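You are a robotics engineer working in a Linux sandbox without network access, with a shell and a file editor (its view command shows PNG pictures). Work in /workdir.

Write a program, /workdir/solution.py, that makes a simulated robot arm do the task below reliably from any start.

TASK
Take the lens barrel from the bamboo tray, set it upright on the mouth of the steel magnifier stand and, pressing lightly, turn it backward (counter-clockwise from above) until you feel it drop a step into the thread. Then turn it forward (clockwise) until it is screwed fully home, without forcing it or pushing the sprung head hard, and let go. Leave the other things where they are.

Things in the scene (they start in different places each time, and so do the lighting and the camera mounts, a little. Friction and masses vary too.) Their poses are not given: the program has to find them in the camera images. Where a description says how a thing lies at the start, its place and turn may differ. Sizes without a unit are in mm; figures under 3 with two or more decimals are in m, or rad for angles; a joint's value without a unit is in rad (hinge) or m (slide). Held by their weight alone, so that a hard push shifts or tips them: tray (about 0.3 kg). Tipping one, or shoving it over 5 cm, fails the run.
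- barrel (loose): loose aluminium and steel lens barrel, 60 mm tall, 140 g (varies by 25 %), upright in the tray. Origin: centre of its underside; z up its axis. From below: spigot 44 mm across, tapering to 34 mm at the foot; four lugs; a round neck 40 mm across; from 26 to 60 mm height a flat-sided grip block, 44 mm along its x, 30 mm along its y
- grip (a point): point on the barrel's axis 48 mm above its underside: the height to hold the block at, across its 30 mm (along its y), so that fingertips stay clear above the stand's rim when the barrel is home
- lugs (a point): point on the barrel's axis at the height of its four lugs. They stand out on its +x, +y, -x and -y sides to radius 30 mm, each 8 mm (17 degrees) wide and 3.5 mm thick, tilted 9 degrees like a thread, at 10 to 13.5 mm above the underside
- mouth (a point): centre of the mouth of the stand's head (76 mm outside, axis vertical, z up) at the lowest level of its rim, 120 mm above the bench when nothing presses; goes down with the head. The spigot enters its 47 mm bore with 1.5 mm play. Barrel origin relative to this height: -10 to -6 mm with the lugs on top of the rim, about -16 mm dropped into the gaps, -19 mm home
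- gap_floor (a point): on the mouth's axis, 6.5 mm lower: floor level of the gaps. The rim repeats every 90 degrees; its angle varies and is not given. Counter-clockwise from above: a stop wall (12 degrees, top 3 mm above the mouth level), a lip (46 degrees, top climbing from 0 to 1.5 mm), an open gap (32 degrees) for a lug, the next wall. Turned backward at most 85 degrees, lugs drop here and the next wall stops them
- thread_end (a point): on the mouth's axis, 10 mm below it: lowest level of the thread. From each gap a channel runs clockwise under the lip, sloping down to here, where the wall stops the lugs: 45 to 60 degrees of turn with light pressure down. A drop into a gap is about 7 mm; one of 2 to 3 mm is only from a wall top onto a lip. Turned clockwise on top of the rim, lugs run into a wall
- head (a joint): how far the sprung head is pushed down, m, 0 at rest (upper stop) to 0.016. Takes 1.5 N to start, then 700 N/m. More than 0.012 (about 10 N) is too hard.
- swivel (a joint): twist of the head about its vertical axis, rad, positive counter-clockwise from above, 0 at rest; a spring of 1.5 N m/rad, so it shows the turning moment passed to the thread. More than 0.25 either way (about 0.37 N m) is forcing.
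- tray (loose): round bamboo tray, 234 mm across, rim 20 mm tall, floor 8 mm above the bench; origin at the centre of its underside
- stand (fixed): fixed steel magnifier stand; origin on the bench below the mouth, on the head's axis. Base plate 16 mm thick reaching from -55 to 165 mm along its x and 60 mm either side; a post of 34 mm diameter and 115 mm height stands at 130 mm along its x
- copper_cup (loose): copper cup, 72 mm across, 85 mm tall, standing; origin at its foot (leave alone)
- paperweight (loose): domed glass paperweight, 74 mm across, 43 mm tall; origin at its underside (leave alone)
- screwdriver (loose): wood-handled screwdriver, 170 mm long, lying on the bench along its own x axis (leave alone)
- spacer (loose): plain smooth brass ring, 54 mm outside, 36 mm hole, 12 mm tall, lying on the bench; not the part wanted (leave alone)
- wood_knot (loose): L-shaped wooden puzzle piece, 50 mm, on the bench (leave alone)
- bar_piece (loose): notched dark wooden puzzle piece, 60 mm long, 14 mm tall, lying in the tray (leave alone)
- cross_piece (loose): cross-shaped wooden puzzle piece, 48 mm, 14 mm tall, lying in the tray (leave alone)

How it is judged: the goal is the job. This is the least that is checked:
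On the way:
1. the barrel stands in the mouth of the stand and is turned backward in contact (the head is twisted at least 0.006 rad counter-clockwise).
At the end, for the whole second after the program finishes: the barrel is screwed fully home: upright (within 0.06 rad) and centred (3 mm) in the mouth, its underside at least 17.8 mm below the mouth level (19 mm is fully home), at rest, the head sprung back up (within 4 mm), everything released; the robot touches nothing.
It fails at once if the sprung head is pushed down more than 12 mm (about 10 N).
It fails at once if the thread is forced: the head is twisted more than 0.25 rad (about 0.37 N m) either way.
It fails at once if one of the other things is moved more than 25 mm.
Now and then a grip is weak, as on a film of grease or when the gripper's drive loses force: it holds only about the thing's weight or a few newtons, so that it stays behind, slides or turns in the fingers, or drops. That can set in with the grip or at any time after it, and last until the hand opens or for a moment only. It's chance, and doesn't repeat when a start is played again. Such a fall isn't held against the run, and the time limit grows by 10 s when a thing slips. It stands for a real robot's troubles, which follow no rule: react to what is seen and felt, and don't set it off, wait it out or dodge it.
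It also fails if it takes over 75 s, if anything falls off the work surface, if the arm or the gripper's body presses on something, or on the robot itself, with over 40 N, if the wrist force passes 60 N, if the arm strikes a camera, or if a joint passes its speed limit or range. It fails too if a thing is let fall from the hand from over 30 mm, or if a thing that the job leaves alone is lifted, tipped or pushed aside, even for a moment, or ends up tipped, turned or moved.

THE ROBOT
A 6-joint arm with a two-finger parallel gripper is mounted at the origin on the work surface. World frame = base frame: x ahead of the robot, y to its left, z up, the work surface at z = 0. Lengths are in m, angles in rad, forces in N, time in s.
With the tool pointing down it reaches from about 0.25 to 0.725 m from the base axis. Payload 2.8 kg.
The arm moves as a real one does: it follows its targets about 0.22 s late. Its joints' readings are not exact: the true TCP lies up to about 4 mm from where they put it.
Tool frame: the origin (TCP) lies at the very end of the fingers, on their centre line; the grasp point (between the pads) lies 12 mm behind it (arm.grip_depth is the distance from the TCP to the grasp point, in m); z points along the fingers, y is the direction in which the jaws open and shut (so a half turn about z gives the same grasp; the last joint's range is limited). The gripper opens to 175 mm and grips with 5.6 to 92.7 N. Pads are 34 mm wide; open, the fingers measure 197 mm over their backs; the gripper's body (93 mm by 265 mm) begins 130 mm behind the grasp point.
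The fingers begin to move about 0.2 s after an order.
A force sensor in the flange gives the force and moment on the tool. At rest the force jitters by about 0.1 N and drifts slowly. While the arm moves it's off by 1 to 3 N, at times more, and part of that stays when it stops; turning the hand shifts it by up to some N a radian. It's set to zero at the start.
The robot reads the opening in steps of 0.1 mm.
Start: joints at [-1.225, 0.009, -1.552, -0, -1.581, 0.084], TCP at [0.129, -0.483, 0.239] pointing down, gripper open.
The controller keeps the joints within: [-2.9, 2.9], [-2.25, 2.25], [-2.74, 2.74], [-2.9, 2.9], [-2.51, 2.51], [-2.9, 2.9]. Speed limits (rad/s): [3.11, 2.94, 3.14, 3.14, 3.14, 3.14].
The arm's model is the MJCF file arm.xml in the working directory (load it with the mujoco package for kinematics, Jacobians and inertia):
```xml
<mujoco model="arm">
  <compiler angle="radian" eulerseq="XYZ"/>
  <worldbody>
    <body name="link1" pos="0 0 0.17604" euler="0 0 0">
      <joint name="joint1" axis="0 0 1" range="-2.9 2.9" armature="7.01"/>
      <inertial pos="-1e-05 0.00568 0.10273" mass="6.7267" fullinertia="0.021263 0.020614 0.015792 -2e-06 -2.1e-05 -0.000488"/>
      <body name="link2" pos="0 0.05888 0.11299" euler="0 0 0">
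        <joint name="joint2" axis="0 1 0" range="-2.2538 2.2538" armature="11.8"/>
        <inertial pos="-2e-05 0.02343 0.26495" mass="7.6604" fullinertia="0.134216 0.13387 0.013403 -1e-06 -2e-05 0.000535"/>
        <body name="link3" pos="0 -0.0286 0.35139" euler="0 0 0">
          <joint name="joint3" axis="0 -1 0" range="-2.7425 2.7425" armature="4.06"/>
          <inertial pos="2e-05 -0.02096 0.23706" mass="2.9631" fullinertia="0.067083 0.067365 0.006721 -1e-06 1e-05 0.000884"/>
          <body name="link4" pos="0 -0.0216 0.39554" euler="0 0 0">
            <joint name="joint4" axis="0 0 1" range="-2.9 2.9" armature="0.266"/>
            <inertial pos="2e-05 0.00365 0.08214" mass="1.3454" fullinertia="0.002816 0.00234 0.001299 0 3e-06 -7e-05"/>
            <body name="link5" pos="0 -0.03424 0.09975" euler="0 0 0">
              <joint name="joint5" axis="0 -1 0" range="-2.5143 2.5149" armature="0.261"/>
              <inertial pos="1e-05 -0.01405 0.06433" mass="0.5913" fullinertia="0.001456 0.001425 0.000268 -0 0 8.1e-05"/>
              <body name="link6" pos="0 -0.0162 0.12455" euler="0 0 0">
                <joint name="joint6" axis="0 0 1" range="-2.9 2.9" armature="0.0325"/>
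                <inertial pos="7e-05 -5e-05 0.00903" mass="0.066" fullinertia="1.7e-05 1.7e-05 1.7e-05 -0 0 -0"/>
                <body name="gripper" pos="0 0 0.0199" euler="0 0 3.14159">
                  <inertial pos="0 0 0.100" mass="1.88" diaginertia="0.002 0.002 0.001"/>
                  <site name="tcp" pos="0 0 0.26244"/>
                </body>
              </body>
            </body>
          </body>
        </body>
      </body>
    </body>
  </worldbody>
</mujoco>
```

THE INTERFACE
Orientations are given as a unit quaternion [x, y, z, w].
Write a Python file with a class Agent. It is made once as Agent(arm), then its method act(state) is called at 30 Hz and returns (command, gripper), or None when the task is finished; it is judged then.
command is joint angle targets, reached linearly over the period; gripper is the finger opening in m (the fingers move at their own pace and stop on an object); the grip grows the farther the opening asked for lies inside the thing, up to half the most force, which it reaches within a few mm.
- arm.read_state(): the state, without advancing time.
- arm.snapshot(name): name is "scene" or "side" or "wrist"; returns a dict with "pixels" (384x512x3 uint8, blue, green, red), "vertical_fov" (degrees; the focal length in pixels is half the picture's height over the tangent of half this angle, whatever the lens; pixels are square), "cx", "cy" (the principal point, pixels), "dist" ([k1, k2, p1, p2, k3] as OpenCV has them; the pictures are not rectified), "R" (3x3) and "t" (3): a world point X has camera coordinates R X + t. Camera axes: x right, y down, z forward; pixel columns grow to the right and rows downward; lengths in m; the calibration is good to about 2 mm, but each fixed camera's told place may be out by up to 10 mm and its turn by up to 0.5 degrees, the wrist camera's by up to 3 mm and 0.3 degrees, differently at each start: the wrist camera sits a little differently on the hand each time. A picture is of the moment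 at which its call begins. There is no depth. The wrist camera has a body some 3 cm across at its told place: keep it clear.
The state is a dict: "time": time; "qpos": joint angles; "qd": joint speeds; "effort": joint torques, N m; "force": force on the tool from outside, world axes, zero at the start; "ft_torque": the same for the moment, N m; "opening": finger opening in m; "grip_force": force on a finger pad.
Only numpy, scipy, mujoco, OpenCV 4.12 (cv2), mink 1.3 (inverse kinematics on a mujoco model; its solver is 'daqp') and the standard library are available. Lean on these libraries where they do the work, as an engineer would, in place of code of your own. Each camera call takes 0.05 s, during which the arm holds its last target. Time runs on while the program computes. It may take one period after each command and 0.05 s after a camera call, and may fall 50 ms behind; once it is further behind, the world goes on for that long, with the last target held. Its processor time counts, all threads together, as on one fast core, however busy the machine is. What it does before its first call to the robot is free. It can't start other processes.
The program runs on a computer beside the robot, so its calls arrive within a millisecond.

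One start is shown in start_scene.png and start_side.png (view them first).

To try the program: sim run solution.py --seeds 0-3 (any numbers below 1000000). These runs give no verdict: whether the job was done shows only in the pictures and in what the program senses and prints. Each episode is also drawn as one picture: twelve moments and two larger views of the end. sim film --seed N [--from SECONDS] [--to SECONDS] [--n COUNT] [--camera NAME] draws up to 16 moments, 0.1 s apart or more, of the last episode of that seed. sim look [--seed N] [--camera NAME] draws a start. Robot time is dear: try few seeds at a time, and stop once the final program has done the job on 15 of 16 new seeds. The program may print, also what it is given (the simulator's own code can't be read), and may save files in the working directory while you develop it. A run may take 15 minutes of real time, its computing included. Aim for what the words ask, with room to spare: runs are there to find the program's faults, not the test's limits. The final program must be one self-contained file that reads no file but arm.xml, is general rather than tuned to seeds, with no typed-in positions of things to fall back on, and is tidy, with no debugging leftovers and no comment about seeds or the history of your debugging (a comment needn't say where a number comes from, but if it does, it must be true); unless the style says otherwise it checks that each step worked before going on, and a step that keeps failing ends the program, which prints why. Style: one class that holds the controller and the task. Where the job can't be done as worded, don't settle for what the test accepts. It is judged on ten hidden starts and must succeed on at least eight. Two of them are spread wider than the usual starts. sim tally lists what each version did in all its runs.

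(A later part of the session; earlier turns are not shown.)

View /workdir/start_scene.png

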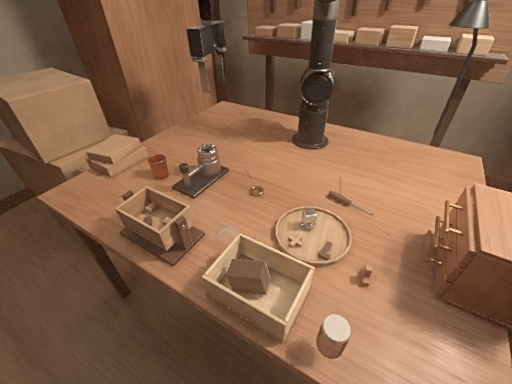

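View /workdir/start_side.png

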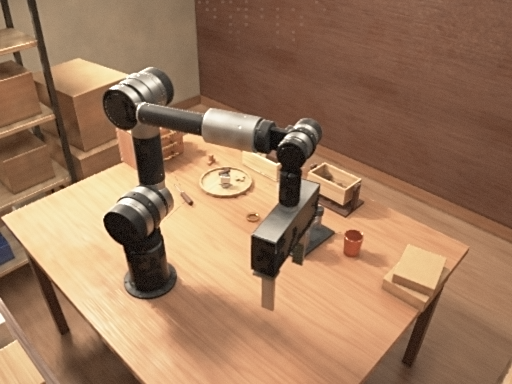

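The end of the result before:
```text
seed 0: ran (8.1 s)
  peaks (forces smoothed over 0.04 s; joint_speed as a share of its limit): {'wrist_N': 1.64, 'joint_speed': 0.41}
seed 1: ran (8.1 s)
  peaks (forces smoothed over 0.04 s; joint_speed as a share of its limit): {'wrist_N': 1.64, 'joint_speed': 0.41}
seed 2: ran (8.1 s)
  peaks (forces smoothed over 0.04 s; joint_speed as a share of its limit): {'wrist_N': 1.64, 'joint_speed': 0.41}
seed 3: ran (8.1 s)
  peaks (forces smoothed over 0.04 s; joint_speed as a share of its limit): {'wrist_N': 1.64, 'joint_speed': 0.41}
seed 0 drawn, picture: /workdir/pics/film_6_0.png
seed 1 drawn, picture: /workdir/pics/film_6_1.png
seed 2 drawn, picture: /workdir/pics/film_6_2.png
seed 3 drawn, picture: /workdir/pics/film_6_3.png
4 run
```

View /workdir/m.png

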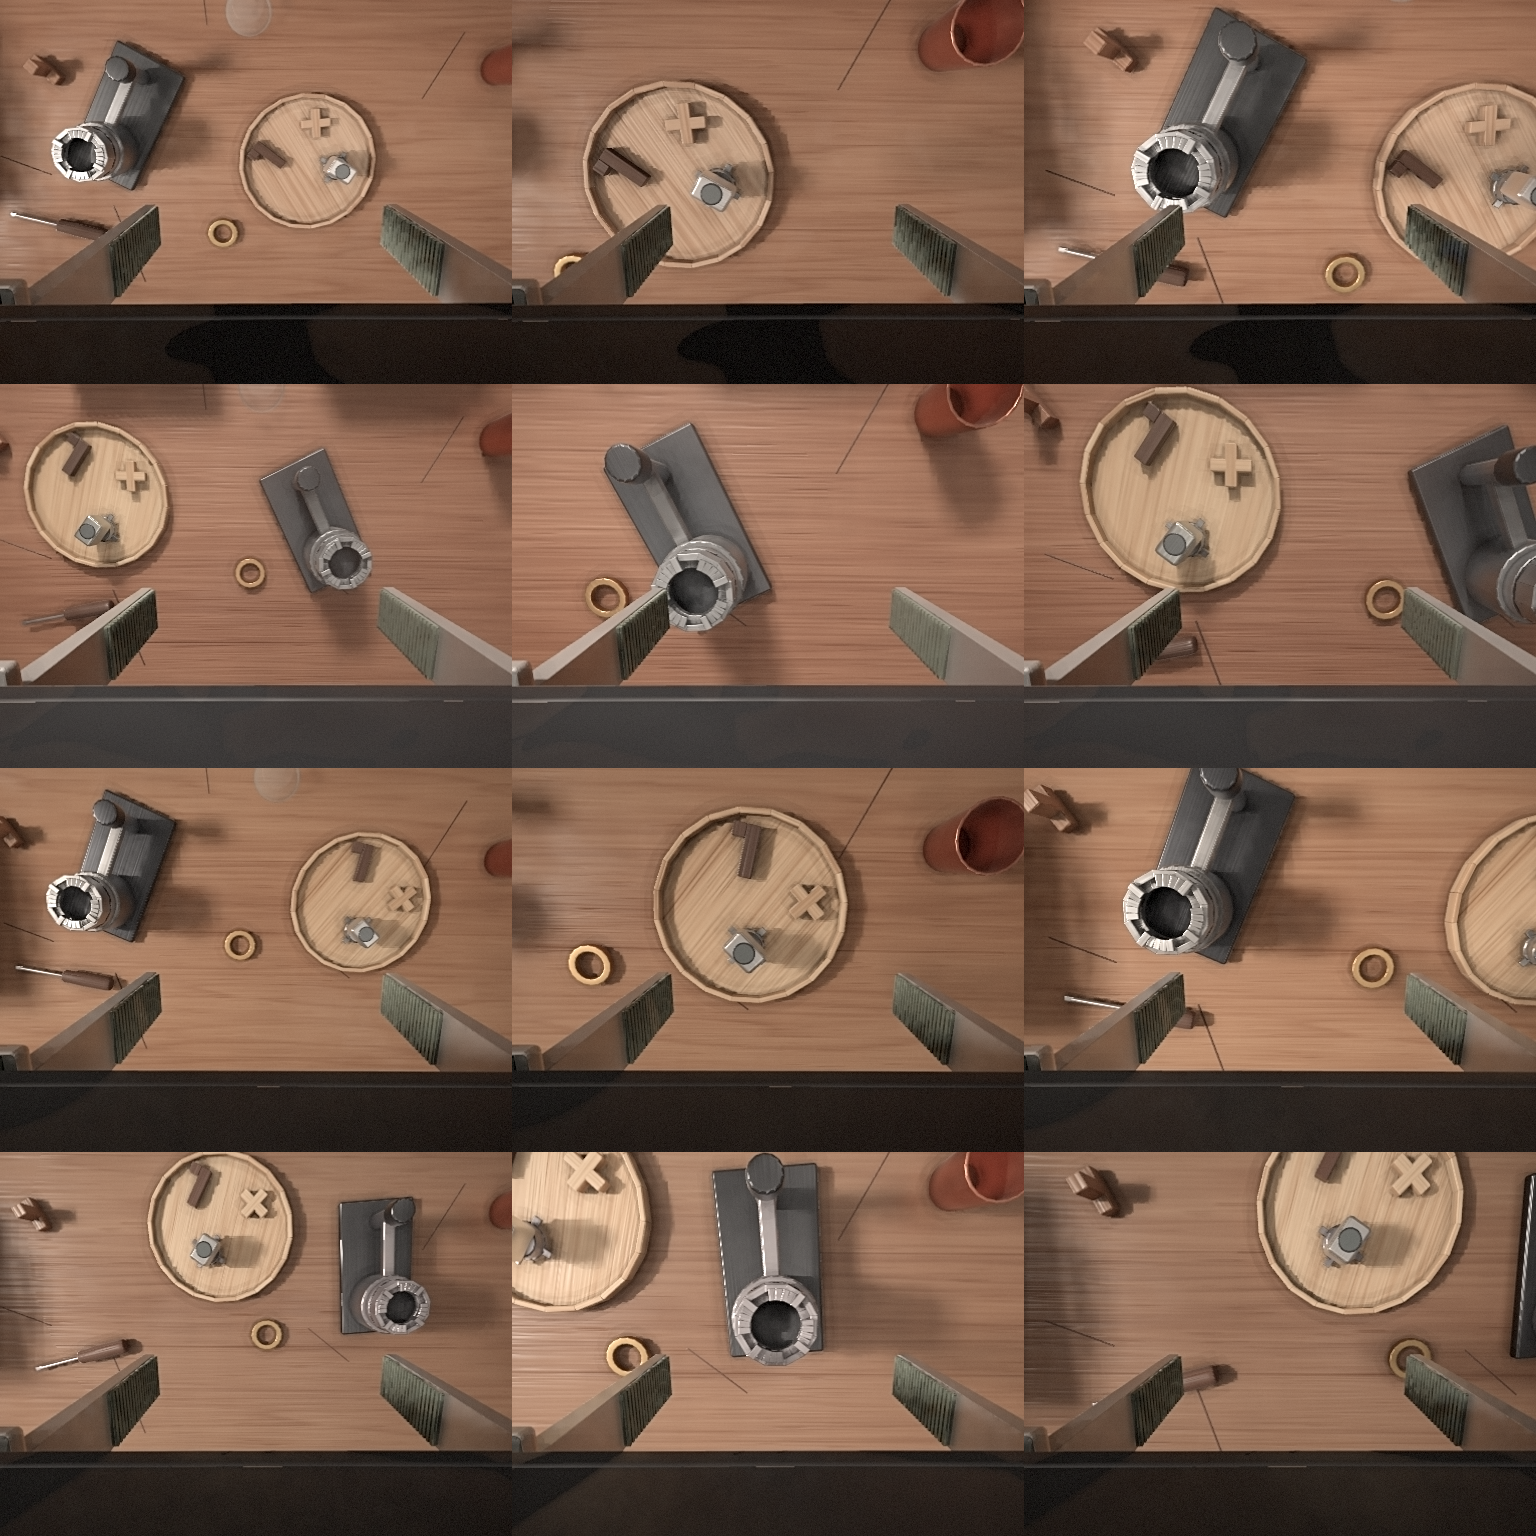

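```bash
cd /workdir; python - <<'E'
import cv2,numpy as np,pickle
m=cv2.imread('m.png')
pts=[(714,190),(1178,542),(745,950),(1347,1240),(1178,170),(695,592),(1168,910),(775,1322)]
im=[cv2.resize(m[y-55:y+55,x-55:x+55],None,fx=3.6,fy=3.6,interpolation=cv2.INTER_CUBIC) for x,y in pts]
cv2.imwrite('z.png',np.vstack([np.hstack(im[:4]),np.hstack(im[4:])]))
sh,log=pickle.load(open('data/p1_0.pkl','rb'))
np.set_printoptions(precision=4,suppress=True,linewidth=200)
for l in log[::4]: print(round(l['time'],2),l['cmd'],l['tcp'][0],l['force'],l['ft_torque'])
E
```

View /workdir/z.png

```text
0.0 [ 0.1293 -0.4826  0.2379 -1.3089] [ 0.1293 -0.4826  0.2379] [0. 0. 0.] [-0.0001 -0.0011  0.0006]
0.23 [ 0.1306 -0.4808  0.2383 -1.3039] [ 0.1293 -0.4826  0.2379] [-0.1281 -0.0682 -0.3622] [-0.0141  0.0011  0.0096]
0.37 [ 0.1359 -0.4728  0.2398 -1.2822] [ 0.1293 -0.4823  0.2385] [-0.6349 -0.6676  0.0956] [-0.0526  0.0301 -0.0127]
0.5 [ 0.1472 -0.4558  0.243  -1.2362] [ 0.1318 -0.4785  0.2388] [-0.9106 -0.8386 -0.2148] [-0.0748  0.0978  0.0028]
0.63 [ 0.1651 -0.4287  0.2482 -1.1628] [ 0.1395 -0.4682  0.2406] [-1.7166 -0.2406 -0.9572] [-0.0969  0.0847 -0.0027]
0.77 [ 0.1896 -0.3919  0.2552 -1.063 ] [ 0.1529 -0.4482  0.2446] [-3.9208 -1.2017  1.2534] [-0.0813  0.1314 -0.0168]
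0.9 [ 0.2196 -0.3468  0.2638 -0.9405] [ 0.1727 -0.4196  0.2504] [-3.4722 -1.5661 -0.6565] [-0.0946  0.1503  0.0035]
1.03 [ 0.2536 -0.2956  0.2736 -0.8018] [ 0.1987 -0.382   0.258 ] [-3.5352  0.2683  0.9081] [-0.0746  0.1909 -0.0092]
1.17 [ 0.2897 -0.2413  0.284  -0.6545] [ 0.23   -0.3369  0.2671] [-4.3577 -0.7589 -1.3215] [-0.0582  0.2006  0.023 ]
1.3 [ 0.3257 -0.187   0.2943 -0.5072] [ 0.2646 -0.2866  0.277 ] [-7.9723 -1.0584 -0.6292] [-0.0222  0.2383  0.0254]
1.43 [ 0.3597 -0.1358  0.3041 -0.3684] [ 0.2997 -0.2334  0.2859] [-6.9213 -2.5261 -0.9796] [-0.0114  0.2837  0.0548]
1.57 [ 0.3897 -0.0907  0.3127 -0.246 ] [ 0.3339 -0.1807  0.2961] [-9.6589 -1.48    0.029 ] [-0.008   0.2977  0.0571]
1.7 [ 0.4142 -0.0539  0.3197 -0.1462] [ 0.3659 -0.1316  0.3064] [-9.4608 -2.3461 -0.1774] [-0.027   0.3216  0.0592]
1.83 [ 0.4322 -0.0268  0.3249 -0.0728] [ 0.3934 -0.0883  0.3145] [-10.3003  -2.6509  -0.196 ] [-0.034   0.3272  0.086 ]
1.97 [ 0.4434 -0.0099  0.3281 -0.0268] [ 0.4155 -0.0531  0.3209] [-9.4643 -4.5288 -0.2838] [-0.0285  0.3247  0.0826]
2.1 [ 0.4488 -0.0019  0.3296 -0.0051] [ 0.4314 -0.0273  0.3254] [-11.4025  -4.3261   0.6472] [-0.0588  0.3521  0.1031]
2.23 [ 0.45 -0.    0.33 -0.  ] [ 0.4414 -0.0113  0.3282] [-11.9396  -4.1969   0.0196] [-0.0781  0.3929  0.1046]
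2.37 [0.45 0.   0.33 0.  ] [ 0.4467 -0.004   0.3295] [-12.2298  -5.4308  -0.9762] [-0.1535  0.3853  0.0853]
2.5 [0.45 0.   0.33 0.  ] [ 0.4487 -0.0017  0.3298] [-12.1229  -6.012   -0.2754] [-0.1924  0.3996  0.1221]
2.63 [0.45 0.   0.33 0.  ] [ 0.4494 -0.0009  0.3301] [-12.0572  -5.834   -0.1145] [-0.1994  0.4     0.0995]
2.77 [0.45 0.   0.33 0.  ] [ 0.4497 -0.0005  0.3301] [-11.6718  -5.6155  -0.5655] [-0.2061  0.4317  0.0889]
3.0 [ 0.45   -0.0018  0.3285  0.    ] [ 0.4499 -0.0001  0.33  ] [-11.8105  -6.5873  -0.2944] [-0.1883  0.4004  0.0898]
3.13 [ 0.45   -0.0124  0.3201  0.    ] [ 0.4499 -0.0001  0.33  ] [-11.9716  -5.9985  -0.708 ] [-0.2     0.4121  0.0851]
3.27 [ 0.45   -0.0347  0.3023  0.    ] [ 0.4499 -0.004   0.326 ] [-11.7514  -4.5509   1.867 ] [-0.0831  0.4164  0.1024]
3.4 [ 0.45   -0.0671  0.2764  0.    ] [ 0.4504 -0.0185  0.3133] [-12.7223  -5.0653   1.2737] [-0.0584  0.4092  0.1111]
3.53 [ 0.45   -0.1048  0.2462  0.    ] [ 0.4507 -0.043   0.2943] [-11.1195  -4.4602  -0.7831] [-0.0989  0.4423  0.1076]
3.67 [ 0.45   -0.1418  0.2166  0.    ] [ 0.4512 -0.0752  0.2705] [-12.7237  -5.3875   0.3455] [-0.124   0.4284  0.0979]
3.8 [ 0.45   -0.172   0.1924  0.    ] [ 0.4515 -0.1111  0.2424] [-11.3855  -6.5708   0.5879] [-0.2105  0.411   0.0914]
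3.93 [ 0.45   -0.1913  0.1769  0.    ] [ 0.451  -0.1451  0.2151] [-12.9846  -5.8301  -2.0363] [-0.2376  0.4319  0.0951]
4.07 [ 0.45   -0.1992  0.1706  0.    ] [ 0.4502 -0.1721  0.1932] [-11.9724  -7.2469   0.6536] [-0.2999  0.4255  0.0954]
4.2 [ 0.45 -0.2   0.17  0.  ] [ 0.4497 -0.189   0.1794] [-11.5907  -7.2715  -0.1696] [-0.2894  0.4266  0.1039]
4.33 [ 0.45 -0.2   0.17  0.  ] [ 0.4499 -0.1962  0.1734] [-12.6025  -6.2341  -0.7954] [-0.2233  0.4226  0.0945]
4.47 [ 0.45 -0.2   0.17  0.  ] [ 0.4503 -0.1984  0.1716] [-12.1344  -5.719   -0.7205] [-0.1909  0.42    0.0937]
4.6 [ 0.45 -0.2   0.17  0.  ] [ 0.4504 -0.1991  0.1709] [-11.8276  -5.6204   0.0116] [-0.1898  0.414   0.0908]
4.78 [ 0.45   -0.1997  0.17    0.    ] [ 0.4502 -0.1996  0.1703] [-12.3367  -5.8562  -0.3495] [-0.196   0.4352  0.1015]
4.92 [ 0.45   -0.1933  0.17    0.    ] [ 0.4501 -0.1997  0.1701] [-11.7959  -5.5999   0.2694] [-0.1859  0.42    0.0781]
5.05 [ 0.45   -0.1733  0.17    0.    ] [ 0.4491 -0.1985  0.1687] [-12.2204  -7.3256  -0.081 ] [-0.3264  0.4097  0.094 ]
5.18 [ 0.45   -0.1377  0.17    0.    ] [ 0.4489 -0.1876  0.1679] [-12.3943  -8.9425  -0.8572] [-0.3867  0.4268  0.0977]
5.32 [ 0.45   -0.0889  0.17    0.    ] [ 0.45   -0.1631  0.1688] [-11.7583  -7.7508  -1.6211] [-0.3543  0.4152  0.0939]
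5.45 [ 0.45   -0.0323  0.17    0.    ] [ 0.4514 -0.1255  0.1692] [-12.6765  -7.2085   0.3976] [-0.3329  0.4288  0.0953]
5.58 [0.45   0.0252 0.17   0.    ] [ 0.4531 -0.0766  0.1696] [-12.9454  -6.8811   0.7344] [-0.2867  0.4293  0.0857]
5.72 [0.45   0.0765 0.17   0.    ] [ 0.4543 -0.0217  0.1699] [-11.2747  -7.6676   0.864 ] [-0.1911  0.3961  0.0923]
5.85 [0.45   0.1158 0.17   0.    ] [0.4534 0.0326 0.1698] [-11.7334  -5.8761  -0.9089] [-0.1146  0.4196  0.0955]
5.98 [0.45   0.1397 0.17   0.    ] [0.4518 0.0798 0.1699] [-11.306   -4.0684   0.7833] [-0.0438  0.4355  0.102 ]
6.12 [0.45   0.1491 0.17   0.    ] [0.4505 0.1151 0.1696] [-12.328   -4.3307  -0.1274] [-0.0528  0.4285  0.1015]
6.25 [0.45 0.15 0.17 0.  ] [0.4494 0.1363 0.1694] [-13.0268  -4.8173  -0.1133] [-0.0384  0.4454  0.1052]
6.38 [0.45 0.15 0.17 0.  ] [0.4497 0.1453 0.1697] [-11.9296  -5.5865  -0.1185] [-0.1318  0.4296  0.0929]
6.52 [0.45 0.15 0.17 0.  ] [0.4502 0.148  0.1699] [-12.4006  -6.2461  -0.2234] [-0.1893  0.4228  0.1116]
6.65 [0.45 0.15 0.17 0.  ] [0.4504 0.149  0.17  ] [-12.1098  -6.0591  -0.3715] [-0.1815  0.4268  0.0942]
```

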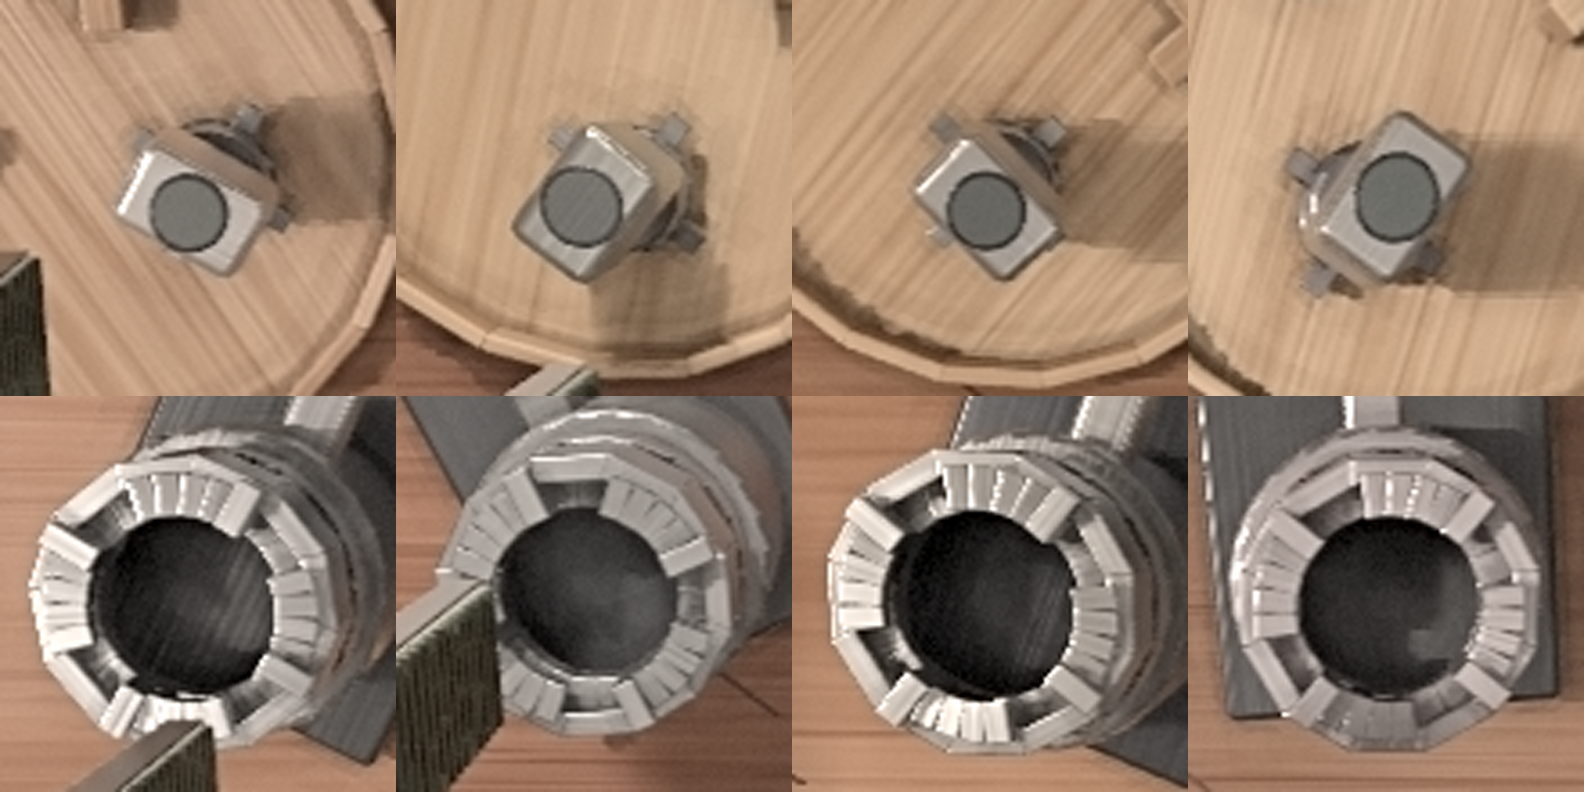

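```bash
cd /workdir; cat > vis.py <<'E'
import numpy as np, cv2
def intr(c):
    f=c['pixels'].shape[0]/2/np.tan(np.radians(c['vertical_fov'])/2)
    return np.array([[f,0,c['cx']],[0,f,c['cy']],[0,0,1.]])
def plan(c,centre,half,step,img=None):
    n=(2*np.round(np.array(half)*np.ones(2)/step)+1).astype(int)
    o=np.array(centre,float)-np.r_[(n-1)/2*step,0]
    R=c['R']; H=np.c_[R[:,0]*step,R[:,1]*step,R@o+c['t']]
    mx,my=cv2.initUndistortRectifyMap(intr(c),c['dist'],np.linalg.inv(H),np.eye(3),(int(n[0]),int(n[1])),cv2.CV_32FC1)
    return cv2.remap((c['pixels'] if img is None else img).astype(np.float32),mx,my,cv2.INTER_LINEAR),o[:2]
def ring(r0,r1,step):
    n=int(np.ceil(r1/step)); g=np.arange(-n,n+1)*step; r=np.hypot(*np.meshgrid(g,g)); k=((r>=r0)&(r<=r1)).astype(np.float32); return k/k.sum()
def chroma(im): return (im[...,2]-im[...,0])/(im[...,2]+im[...,0]+20)
E
cat > t1.py <<'E'
from vis import *; import pickle
rows=[]
for i in range(4):
    sh,_=pickle.load(open(f'data/p1_{i}.pkl','rb')); c=[c for c in sh if c['name']=='wrist'][0]
    im,o=plan(c,[.48,0,.068],[.22,.42],.002); ch=chroma(im)
    rows+= [im.astype(np.uint8), cv2.cvtColor(np.clip(ch*600+50,0,255).astype(np.uint8),cv2.COLOR_GRAY2BGR)]
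cv2.imwrite('m.png',np.hstack(rows))
E
python t1.py
```

View /workdir/m.png

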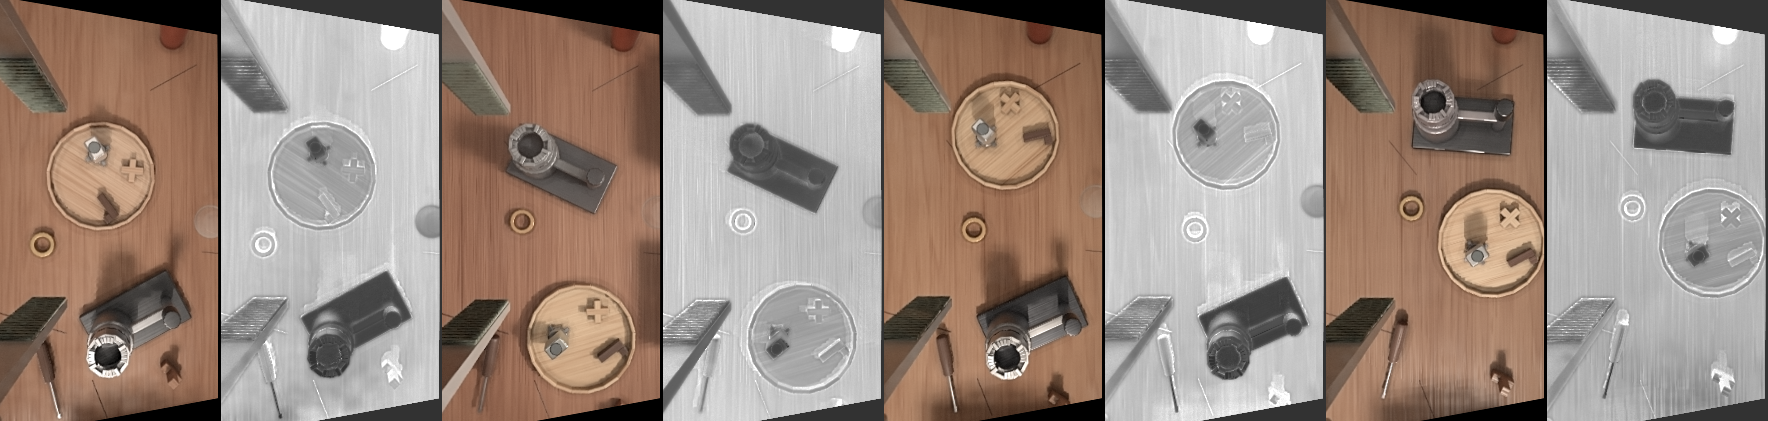

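```bash
cd /workdir; cat >> vis.py <<'E'
def project(c,P):
    return cv2.projectPoints(np.asarray(P,float).reshape(-1,3),cv2.Rodrigues(c['R'])[0],c['t'],intr(c),c['dist'])[0][:,0]
def clear(c,opening):
    p,R=c['tcp']; m=np.ones(c['pixels'].shape[:2],np.uint8); h=opening/2
    for b in (((-.02,.022),(h-.003,h+.018),(-.142,.003)),((-.02,.022),(-h-.018,-h+.003),(-.142,.003)),((-.05,.05),(-.14,.14),(-.142,-.14))):
        P=np.array(np.meshgrid(*b)).reshape(3,-1).T@R.T+p
        cv2.fillConvexPoly(m,cv2.convexHull(project(c,P).astype(np.int32)),0)
    return m
def coarse(c):
    st=.002; cl=clear(c,.175)
    ctr=[.48,0,.121]; half=[.3,.55]
    im,o=plan(c,ctr,half,st); ok=plan(c,ctr,half,st,cl)[0]>.99
    ch=chroma(im); wood=np.median(ch[ok]); grey=np.clip(1.5-2*ch/wood,0,1)*ok
    L=np.log(im.mean(2)+20); f=lambda a,r0,r1: cv2.filter2D(a.astype(np.float32),-1,ring(r0,r1,st))
    sc=(f(L,.026,.036)-f(L,0,.021))*f(grey,0,.036)**2*(f(ok,0,.038)>.97)
    _,v,_,loc=cv2.minMaxLoc(sc); mouth=o+np.array(loc)*st
    s2=sc.copy(); cv2.circle(s2,loc,20,0,-1); print('mouth',mouth,v,s2.max(),wood)
    ctr[2]=.068; im,o=plan(c,ctr,half,st); ok=plan(c,ctr,half,st,cl)[0]>.99; ch=chroma(im)/wood
    g=np.where(ok,ch,.6).astype(np.float32)
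    core=f(g,0,.012); b=cv2.blur(g,(5,5))
    sur=np.sort([np.roll(b,(int(round(28*np.sin(a))),int(round(28*np.cos(a)))),(0,1)) for a in np.arange(8)*np.pi/4],0)[1]
    sc=(np.minimum(sur,.7)-core)*(f(ok,0,.02)>.97)
    _,v,_,loc=cv2.minMaxLoc(sc); bar=o+np.array(loc)*st
    s2=sc.copy(); cv2.circle(s2,loc,20,0,-1); print('barrel',bar,v,s2.max(),o+np.array(cv2.minMaxLoc(s2)[3])*st)
    return mouth,bar
E
cat > t1.py <<'E'
from vis import *; import pickle,time
for i in range(4):
    sh,_=pickle.load(open(f'data/p1_{i}.pkl','rb')); c=[c for c in sh if c['name']=='wrist'][0]
    t=time.time();coarse(c);print(time.time()-t)
cv2.imwrite('m.png',c['pixels']//(2-clear(c,.175))[...,None])
E
python t1.py
```

```text
mouth [0.482 0.264] 1.1685832738876343 0.31463847 0.24659972
barrel [0.47  0.294] 0.5763760209083557 0.5229116 [ 0.45  -0.122]
0.08563804626464844
mouth [ 0.446 -0.116] 0.565679132938385 0.17170715 0.24188
barrel [0.488 0.274] 0.5289933085441589 0.120894596 [ 0.562 -0.024]
0.0605931282043457
mouth [0.51  0.266] 1.093073844909668 0.22252288 0.25517893
barrel [0.496 0.302] 0.5676509141921997 0.54037356 [ 0.454 -0.164]
0.061334848403930664
mouth [ 0.48  -0.194] 0.8081504702568054 0.25090137 0.21656886
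barrel [0.56  0.094] 0.5151655077934265 0.22507077 [ 0.468 -0.228]
0.061295509338378906
```

```bash
cd /workdir; python - <<'E'
s=open('vis.py').read()
s=s.replace("    _,v,_,loc=cv2.minMaxLoc(sc); bar=","    big=cv2.dilate(cv2.erode(((ch<.6)&ok).astype(np.uint8),(ring(0,.03,st)>0).astype(np.uint8)),(ring(0,.05,st)>0).astype(np.uint8)); sc=sc*(big==0)\n    _,v,_,loc=cv2.minMaxLoc(sc); bar=")
open('vis.py','w').write(s)
E
python t1.py
cat base.py vis.py > probe2.py; cat >> probe2.py <<'E'
class Agent(Base):
    tag='p2'
    def run(s):
        yield from s.move([0.40,0,0.40],0,2.0); yield from s.wait(.6); m,b=coarse(s.shot())
        h=np.arctan2(m[1],m[0])
        yield from s.move([*m,0.155],h-1.57,2); yield from s.wait(.7); s.shot()
        yield from s.move([*m,0.155],h,1.4); yield from s.wait(.7); s.shot()
        yield from s.move([*m,0.155],h+1.57,1.4); yield from s.wait(.7); s.shot()
        s.grip=.09; h=np.arctan2(b[1],b[0])
        yield from s.move([*b,0.155],h+.8,1.5)
        yield from s.move([*b,0.10],h+.8,.6); yield from s.wait(.7); s.shot()
        yield from s.move([*b,0.10],h-.8,1.4); yield from s.wait(.7); s.shot()
E
sim run probe2.py --seeds 4-8
python - <<'E'
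import cv2,numpy as np,pickle
from vis import *
rows=[]
for i in range(5):
    sh,_=pickle.load(open(f'data/p2_{i}.pkl','rb')); r=[cv2.resize(sh[0]['pixels'],(401,301))]
    for k,c in enumerate(sh[1:]):
        r.append(plan(c,[*c['tcp'][0][:2],.121 if k<3 else .068],.045,.0003)[0].astype(np.uint8))
    rows.append(np.hstack(r))
cv2.imwrite('m.png',np.vstack(rows))
E
```

View /workdir/m.png

```text
mouth [0.482 0.264] 1.1685832738876343 0.31463847 0.24659972
barrel [ 0.45  -0.122] 0.5229116082191467 0.26938206 [0.432 0.216]
0.09958672523498535
mouth [ 0.446 -0.116] 0.565679132938385 0.17170715 0.24188
barrel [0.488 0.274] 0.5289933085441589 0.120894596 [ 0.562 -0.024]
0.08581399917602539
mouth [0.51  0.266] 1.093073844909668 0.22252288 0.25517893
barrel [ 0.454 -0.164] 0.5403735637664795 0.38252467 [0.458 0.218]
0.08657336235046387
mouth [ 0.48  -0.194] 0.8081504702568054 0.25090137 0.21656886
barrel [0.56  0.094] 0.5151655077934265 0.09059757 [ 0.45  -0.238]
0.07984733581542969
seed 4: ran (16.06 s, 0.06 s of it while the program computed)
  peaks (forces smoothed over 0.04 s; joint_speed as a share of its limit): {'wrist_N': 1.96, 'joint_speed': 0.64}
  printed:
    mouth [0.536 0.15 ] 1.051886796951294 0.22720765 0.22824764
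    barrel [ 0.556 -0.282] 0.4778071939945221 0.20190643 [0.534 0.168]
seed 5: ran (16.06 s, 0.06 s of it while the program computed)
  peaks (forces smoothed over 0.04 s; joint_speed as a share of its limit): {'wrist_N': 2.6, 'joint_speed': 0.64}
  printed:
    mouth [0.554 0.276] 1.0360307693481445 0.14044923 0.22725855
    barrel [ 0.47  -0.292] 0.4814136028289795 0.45518458 [0.524 0.212]
seed 6: ran (16.07 s, 0.07 s of it while the program computed)
  peaks (forces smoothed over 0.04 s; joint_speed as a share of its limit): {'wrist_N': 1.74, 'joint_speed': 0.64}
  printed:
    mouth [0.438 0.122] 0.9610569477081299 0.31488356 0.25902683
    barrel [ 0.436 -0.264] 0.5318659543991089 0.16910867 [0.43  0.124]
seed 7: ran (16.06 s, 0.06 s of it while the program computed)
  peaks (forces smoothed over 0.04 s; joint_speed as a share of its limit): {'wrist_N': 1.68, 'joint_speed': 0.64}
  printed:
    mouth [ 0.412 -0.184] 0.8359302282333374 0.23368719 0.21454546
    barrel [0.416 0.182] 0.5614237785339355 0.17379004 [0.378 0.418]
seed 8: ran (16.0 s)
  peaks (forces smoothed over 0.04 s; joint_speed as a share of its limit): {'wrist_N': 2.04, 'joint_speed': 0.64}
  printed:
    mouth [0.524 0.236] 1.23655366897583 0.2979633 0.22060613
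    barrel [ 0.494 -0.216] 0.5137559771537781 0.4101646 [0.498 0.166]
seed 4 drawn, picture: /workdir/pics/film_11_4.png
seed 5 drawn, picture: /workdir/pics/film_11_5.png
seed 6 drawn, picture: /workdir/pics/film_11_6.png
seed 7 drawn, picture: /workdir/pics/film_11_7.png
seed 8 drawn, picture: /workdir/pics/film_11_8.png
5 run
```

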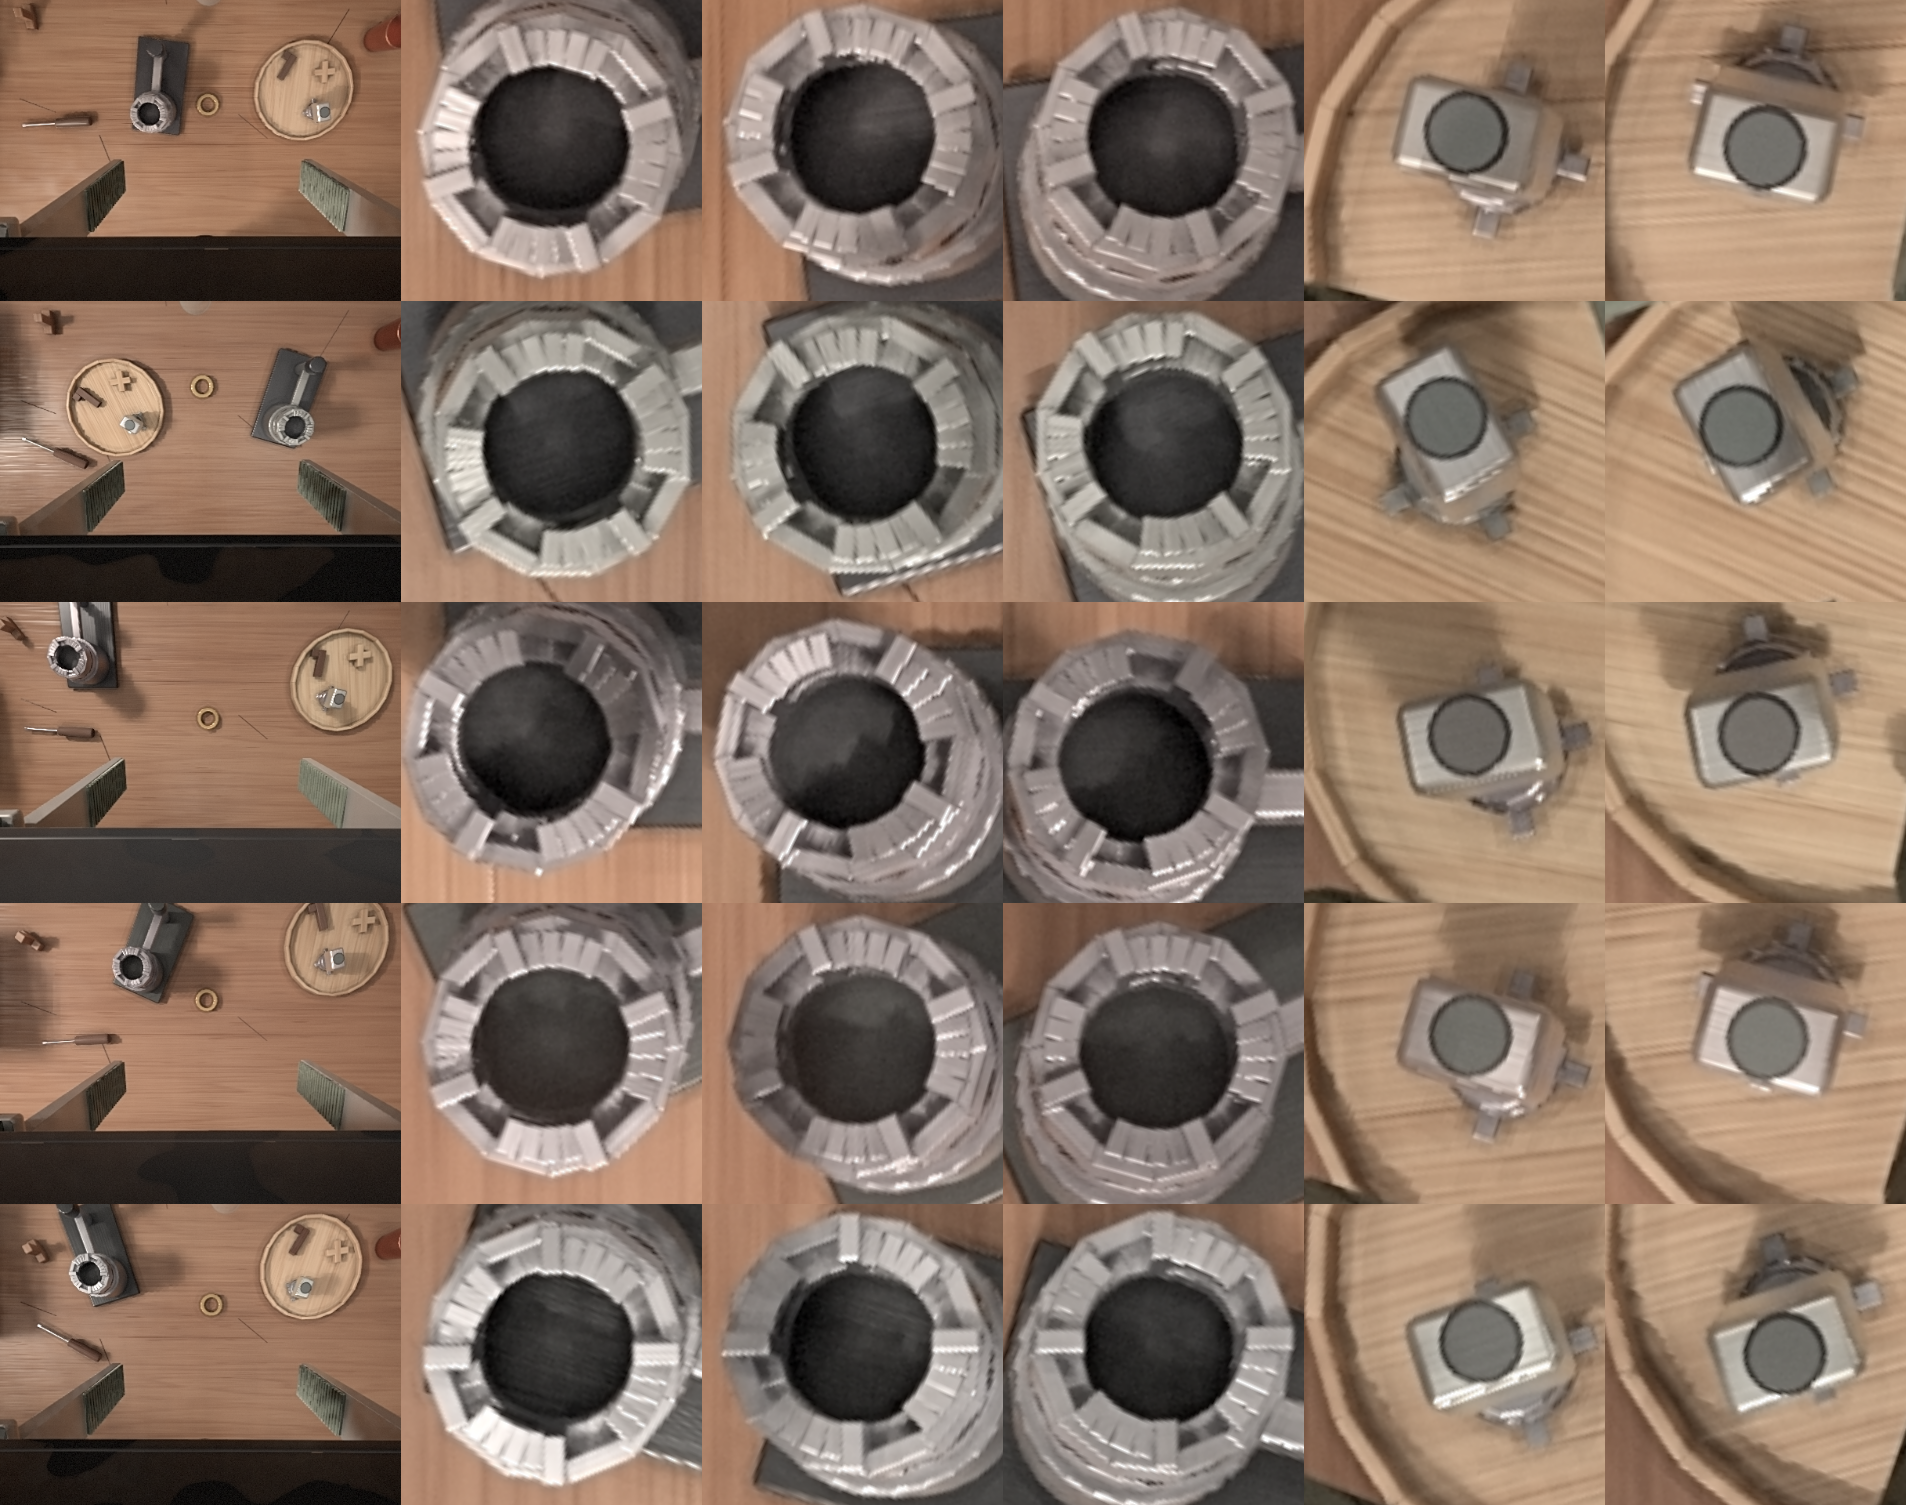

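```bash
cd /workdir; cat >> vis.py <<'E'
from scipy.optimize import least_squares
from scipy import ndimage as ndi
def sample(c,P,img):
    uv=project(c,P).astype(np.float32).reshape(*P.shape[:-1],2)
    return cv2.remap(img,uv,None,cv2.INTER_CUBIC,borderMode=cv2.BORDER_REPLICATE)
def polar(c,ctr,A,r,img):
    P=np.array(ctr)+r[None,:,None]*np.c_[np.cos(A),np.sin(A),0*A][:,None]
    return sample(c,P,img)
def logl(c): return np.log(c['pixels'].mean(2,dtype=np.float32)+20)
def rim_angle(c,ctr):
    A=np.radians(np.arange(0,360,1.)); p=polar(c,ctr,A,np.arange(.0255,.0305,.001),logl(c)).mean(1)
    z=-(p*np.exp(4j*A)).mean(); return z
def mouth_fit(c,xy):
    L=logl(c); st=.0005; im,o=plan(c,[*xy,.121],.055,st,L); f=lambda a,r0,r1: cv2.filter2D(a,-1,ring(r0,r1,st))
    sc=(f(im,.024,.028)-f(im,.019,.023))[80:-80,80:-80]; xy=o+(np.array(cv2.minMaxLoc(sc)[3])+80)*st
    g=np.angle(rim_angle(c,[*xy,.121]))/4
    cam=-c['R'].T@c['t']; near=np.arctan2(*(cam[:2]-xy)[::-1])
    A=(g+np.radians(np.arange(22,70,2.))[None]+np.arange(4)[:,None]*np.pi/2).ravel(); A=A[np.cos(A-near)>-.35]
    r=np.arange(.0205,.027,.0001)
    for _ in range(2):
        p=polar(c,[*xy,.121],A,r,c['pixels'].mean(2,dtype=np.float32)); d=ndi.gaussian_filter1d(p,4,axis=1,order=1,mode='nearest'); rr=r[d.argmax(1)]
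        pts=xy+rr[:,None]*np.c_[np.cos(A),np.sin(A)]
        s=least_squares(lambda x:(np.linalg.norm(pts*1e3-x,axis=1)-23.5),xy*1e3,loss='cauchy',f_scale=.3); xy=s.x/1e3
    s2=least_squares(lambda x:(np.linalg.norm(pts*1e3-x[:2],axis=1)-x[2]),np.r_[xy*1e3,23.5],loss='cauchy',f_scale=.3)
    return xy,rim_angle(c,[*xy,.121]),np.median(abs(s.fun)),s2.x[2]
def lens_fit(c,ctr,reach=.012):
    L=logl(c); st=.0004; im,o=plan(c,ctr,reach+.016,st,L); f=lambda a,r0,r1: cv2.filter2D(a,-1,ring(r0,r1,st))
    sc=(f(im,.0098,.0108)+f(im,.013,.014))/2-f(im,.0114,.0124); n=40; sc=sc[n:-n,n:-n]; _,v,_,loc=cv2.minMaxLoc(sc); xy=o+(np.array(loc)+n)*st
    A=np.radians(np.arange(0,360,5.)); r=np.arange(.0098,.014,.00005)
    for _ in range(2):
        p=polar(c,[*xy,ctr[2]],A,r,L); d=ndi.gaussian_filter1d(p,6,axis=1,mode='nearest'); rr=r[d.argmin(1)]
        pts=xy+rr[:,None]*np.c_[np.cos(A),np.sin(A)]
        s=least_squares(lambda x:(np.linalg.norm(pts*1e3-x[:2],axis=1)-x[2]),np.r_[xy*1e3,12],loss='cauchy',f_scale=.2); xy=s.x[:2]/1e3
    return xy,s.x[2],v,np.median(abs(s.fun))
def block_yaw(c,ctr):
    px=c['pixels'].astype(np.float32); F=np.dstack([np.log(px.mean(2)+20),5*chroma(px)]).astype(np.float32)
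    T=np.radians(np.arange(0,180,1.5)); sc=0
    for k,(a,b) in enumerate([(.022,.011),(.015,.018)]*2):
        n=np.c_[np.cos(T+k*np.pi/2),np.sin(T+k*np.pi/2),0*T]; t=np.c_[-n[:,1],n[:,0],0*T]
        u=np.linspace(-b,b,13); w=a+np.arange(-.0024,.0017,.0008)
        P=np.array(ctr)+n[:,None,None]*w[None,:,None,None]+t[:,None,None]*u[None,None,:,None]
        v=sample(c,P.reshape(len(T),-1,3),F).reshape(len(T),len(w),len(u),2)
        sc=sc+np.abs(np.median(np.diff(v,axis=1),axis=2)).sum((1,2))
    sc=ndi.gaussian_filter1d(sc,1,mode='wrap'); i=sc.argmax(); far=np.abs((T-T[i]+np.pi/2)%np.pi-np.pi/2)>.35
    return T[i],sc[i],sc[far].max()
E
cat > t2.py <<'E'
from vis import *; import pickle,time
np.set_printoptions(precision=2,suppress=True,linewidth=200)
for i in range(5):
    sh,_=pickle.load(open(f'data/p2_{i}.pkl','rb')); M=[];b=[]
    for c in sh[1:4]:
        t=time.time(); xy,z,res,r=mouth_fit(c,c['tcp'][0][:2]); print(xy*1e3,np.degrees(np.angle(z))/4%90,abs(z),res,r,time.time()-t)
        M.append(np.c_[np.eye(2),c['tcp'][1][:2,:2]]); b.append(xy*1e3)
    x=np.linalg.lstsq(np.vstack(M),np.hstack(b))[0]; print(' fit',x,np.vstack(M)@x-np.hstack(b))
    for c in sh[4:]:
        t=time.time(); xy,r,v,res=lens_fit(c,[*c['tcp'][0][:2],.068]); y=block_yaw(c,[*xy,.068]); print('  lens',xy*1e3,xy*1e3-c['tcp'][1][:2,:2]@x[2:],np.array([r,v,res,np.degrees(y[0]),*y[1:]]),time.time()-t)
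E
python t2.py
```

```text
[437.66 120.24] 50.76152752057863 0.11692973241373113 0.20451828921238224 24.023447825862682 0.04703378677368164
[439.13 117.5 ] 50.38162150136441 0.10369423186140163 0.19670729382933416 23.84222105960607 0.038669586181640625
[441.8  118.63] 50.067820620139116 0.1058622381689671 0.22627366035307972 24.204402289535235 0.03764033317565918
 fit [439.78 119.47  -1.27   1.76] [ 0.08 -0.02 -0.1  -0.07  0.02  0.08]
  lens [ 439.55 -269.42] [ 440.34 -267.4 ] [11.74  0.6   0.06 12.    2.28  1.08] 0.04300570487976074
  lens [ 438.82 -264.92] [ 440.82 -265.76] [11.63  0.53  0.08 13.5   2.8   0.82] 0.035874128341674805
[ 414.97 -184.75] 30.524451681490444 0.1307229387479756 0.19182485714876307 23.943064033925904 0.03624916076660156
[ 414.03 -185.94] 30.600807884105322 0.13249447021814922 0.22270871509921797 23.630923134396923 0.032258033752441406
[ 414.98 -187.33] 30.932267868629673 0.11333130000303311 0.30657118248373294 24.036956404743556 0.03765153884887695
 fit [ 415.06 -186.01   -1.11    0.47] [ 0.11 -0.06 -0.17 -0.05  0.06  0.11]
  lens [413.68 171.98] [413.62 173.18] [11.61  0.43  0.1  57.    2.38  1.52] 0.0364532470703125
  lens [411.71 174.4 ] [412.91 174.42] [11.63  0.51  0.11 57.    3.05  1.46] 0.037929534912109375
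[547.92 273.27] 9.899377009158774 0.11341791163868235 0.17736827790787757 23.732190714394132 0.033537864685058594
[551.13 274.92] 9.207716787469842 0.1048556155138774 0.16487169342193297 24.058916804925413 0.0340268611907959
[549.33 278.51] 9.675498729735356 0.11240280806707029 0.14463784382662226 23.421711906044425 0.03421473503112793
 fit [548.6  275.82   1.97   1.85] [-0.1  -0.04  0.06  0.13  0.04 -0.1 ]
  lens [ 474.39 -297.62] [ 472.03 -296.3 ] [ 11.52   0.46   0.07 166.5    2.37   1.05] 0.032013654708862305
  lens [ 471.11 -297.46] [ 472.49 -295.14] [ 11.5    0.45   0.1  169.5    2.39   1.33] 0.03417253494262695
[535.92 147.82] 46.574771505242566 0.14317057354655954 0.1853988708075054 23.739309551015456 0.03329634666442871
[537.46 147.66] 45.36100667125228 0.10285862053540434 0.12485130786982523 23.831335880875432 0.032247066497802734
[537.33 149.2 ] 45.89882776832639 0.11067694089832796 0.19676875123052184 23.933924772235628 0.03304934501647949
 fit [536.66 148.47   0.5    0.91] [-0.   -0.08 -0.07  0.08  0.08 -0.  ]
  lens [ 560.78 -287.66] [ 560.02 -286.97] [11.51  0.34  0.09 15.    1.79  1.03] 0.033353567123413086
  lens [ 559.53 -286.58] [ 560.24 -285.83] [11.43  0.29  0.07 15.    2.19  0.87] 0.03374433517456055
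[524.79 235.13] 69.27721077801853 0.11108257189637581 0.20598479876234066 23.805805353629097 0.03301548957824707
[524.62 232.79] 66.90068247109876 0.09775686139467184 0.22383422834232647 23.936062674655794 0.03413224220275879
[526.96 232.65] 66.68310415111767 0.10580148725139214 0.19391710399685813 23.857269076401753 0.03347039222717285
 fit [525.87 233.88  -1.58   0.48] [-0.01  0.    0.01  0.01 -0.   -0.01]
  lens [ 501.95 -220.04] [ 503.23 -218.99] [ 11.59   0.42   0.15 160.5    2.63   1.1 ] 0.03174304962158203
  lens [ 502.73 -216.31] [ 503.74 -217.62] [ 11.54   0.52   0.06 162.     2.22   0.93] 0.03383040428161621
```

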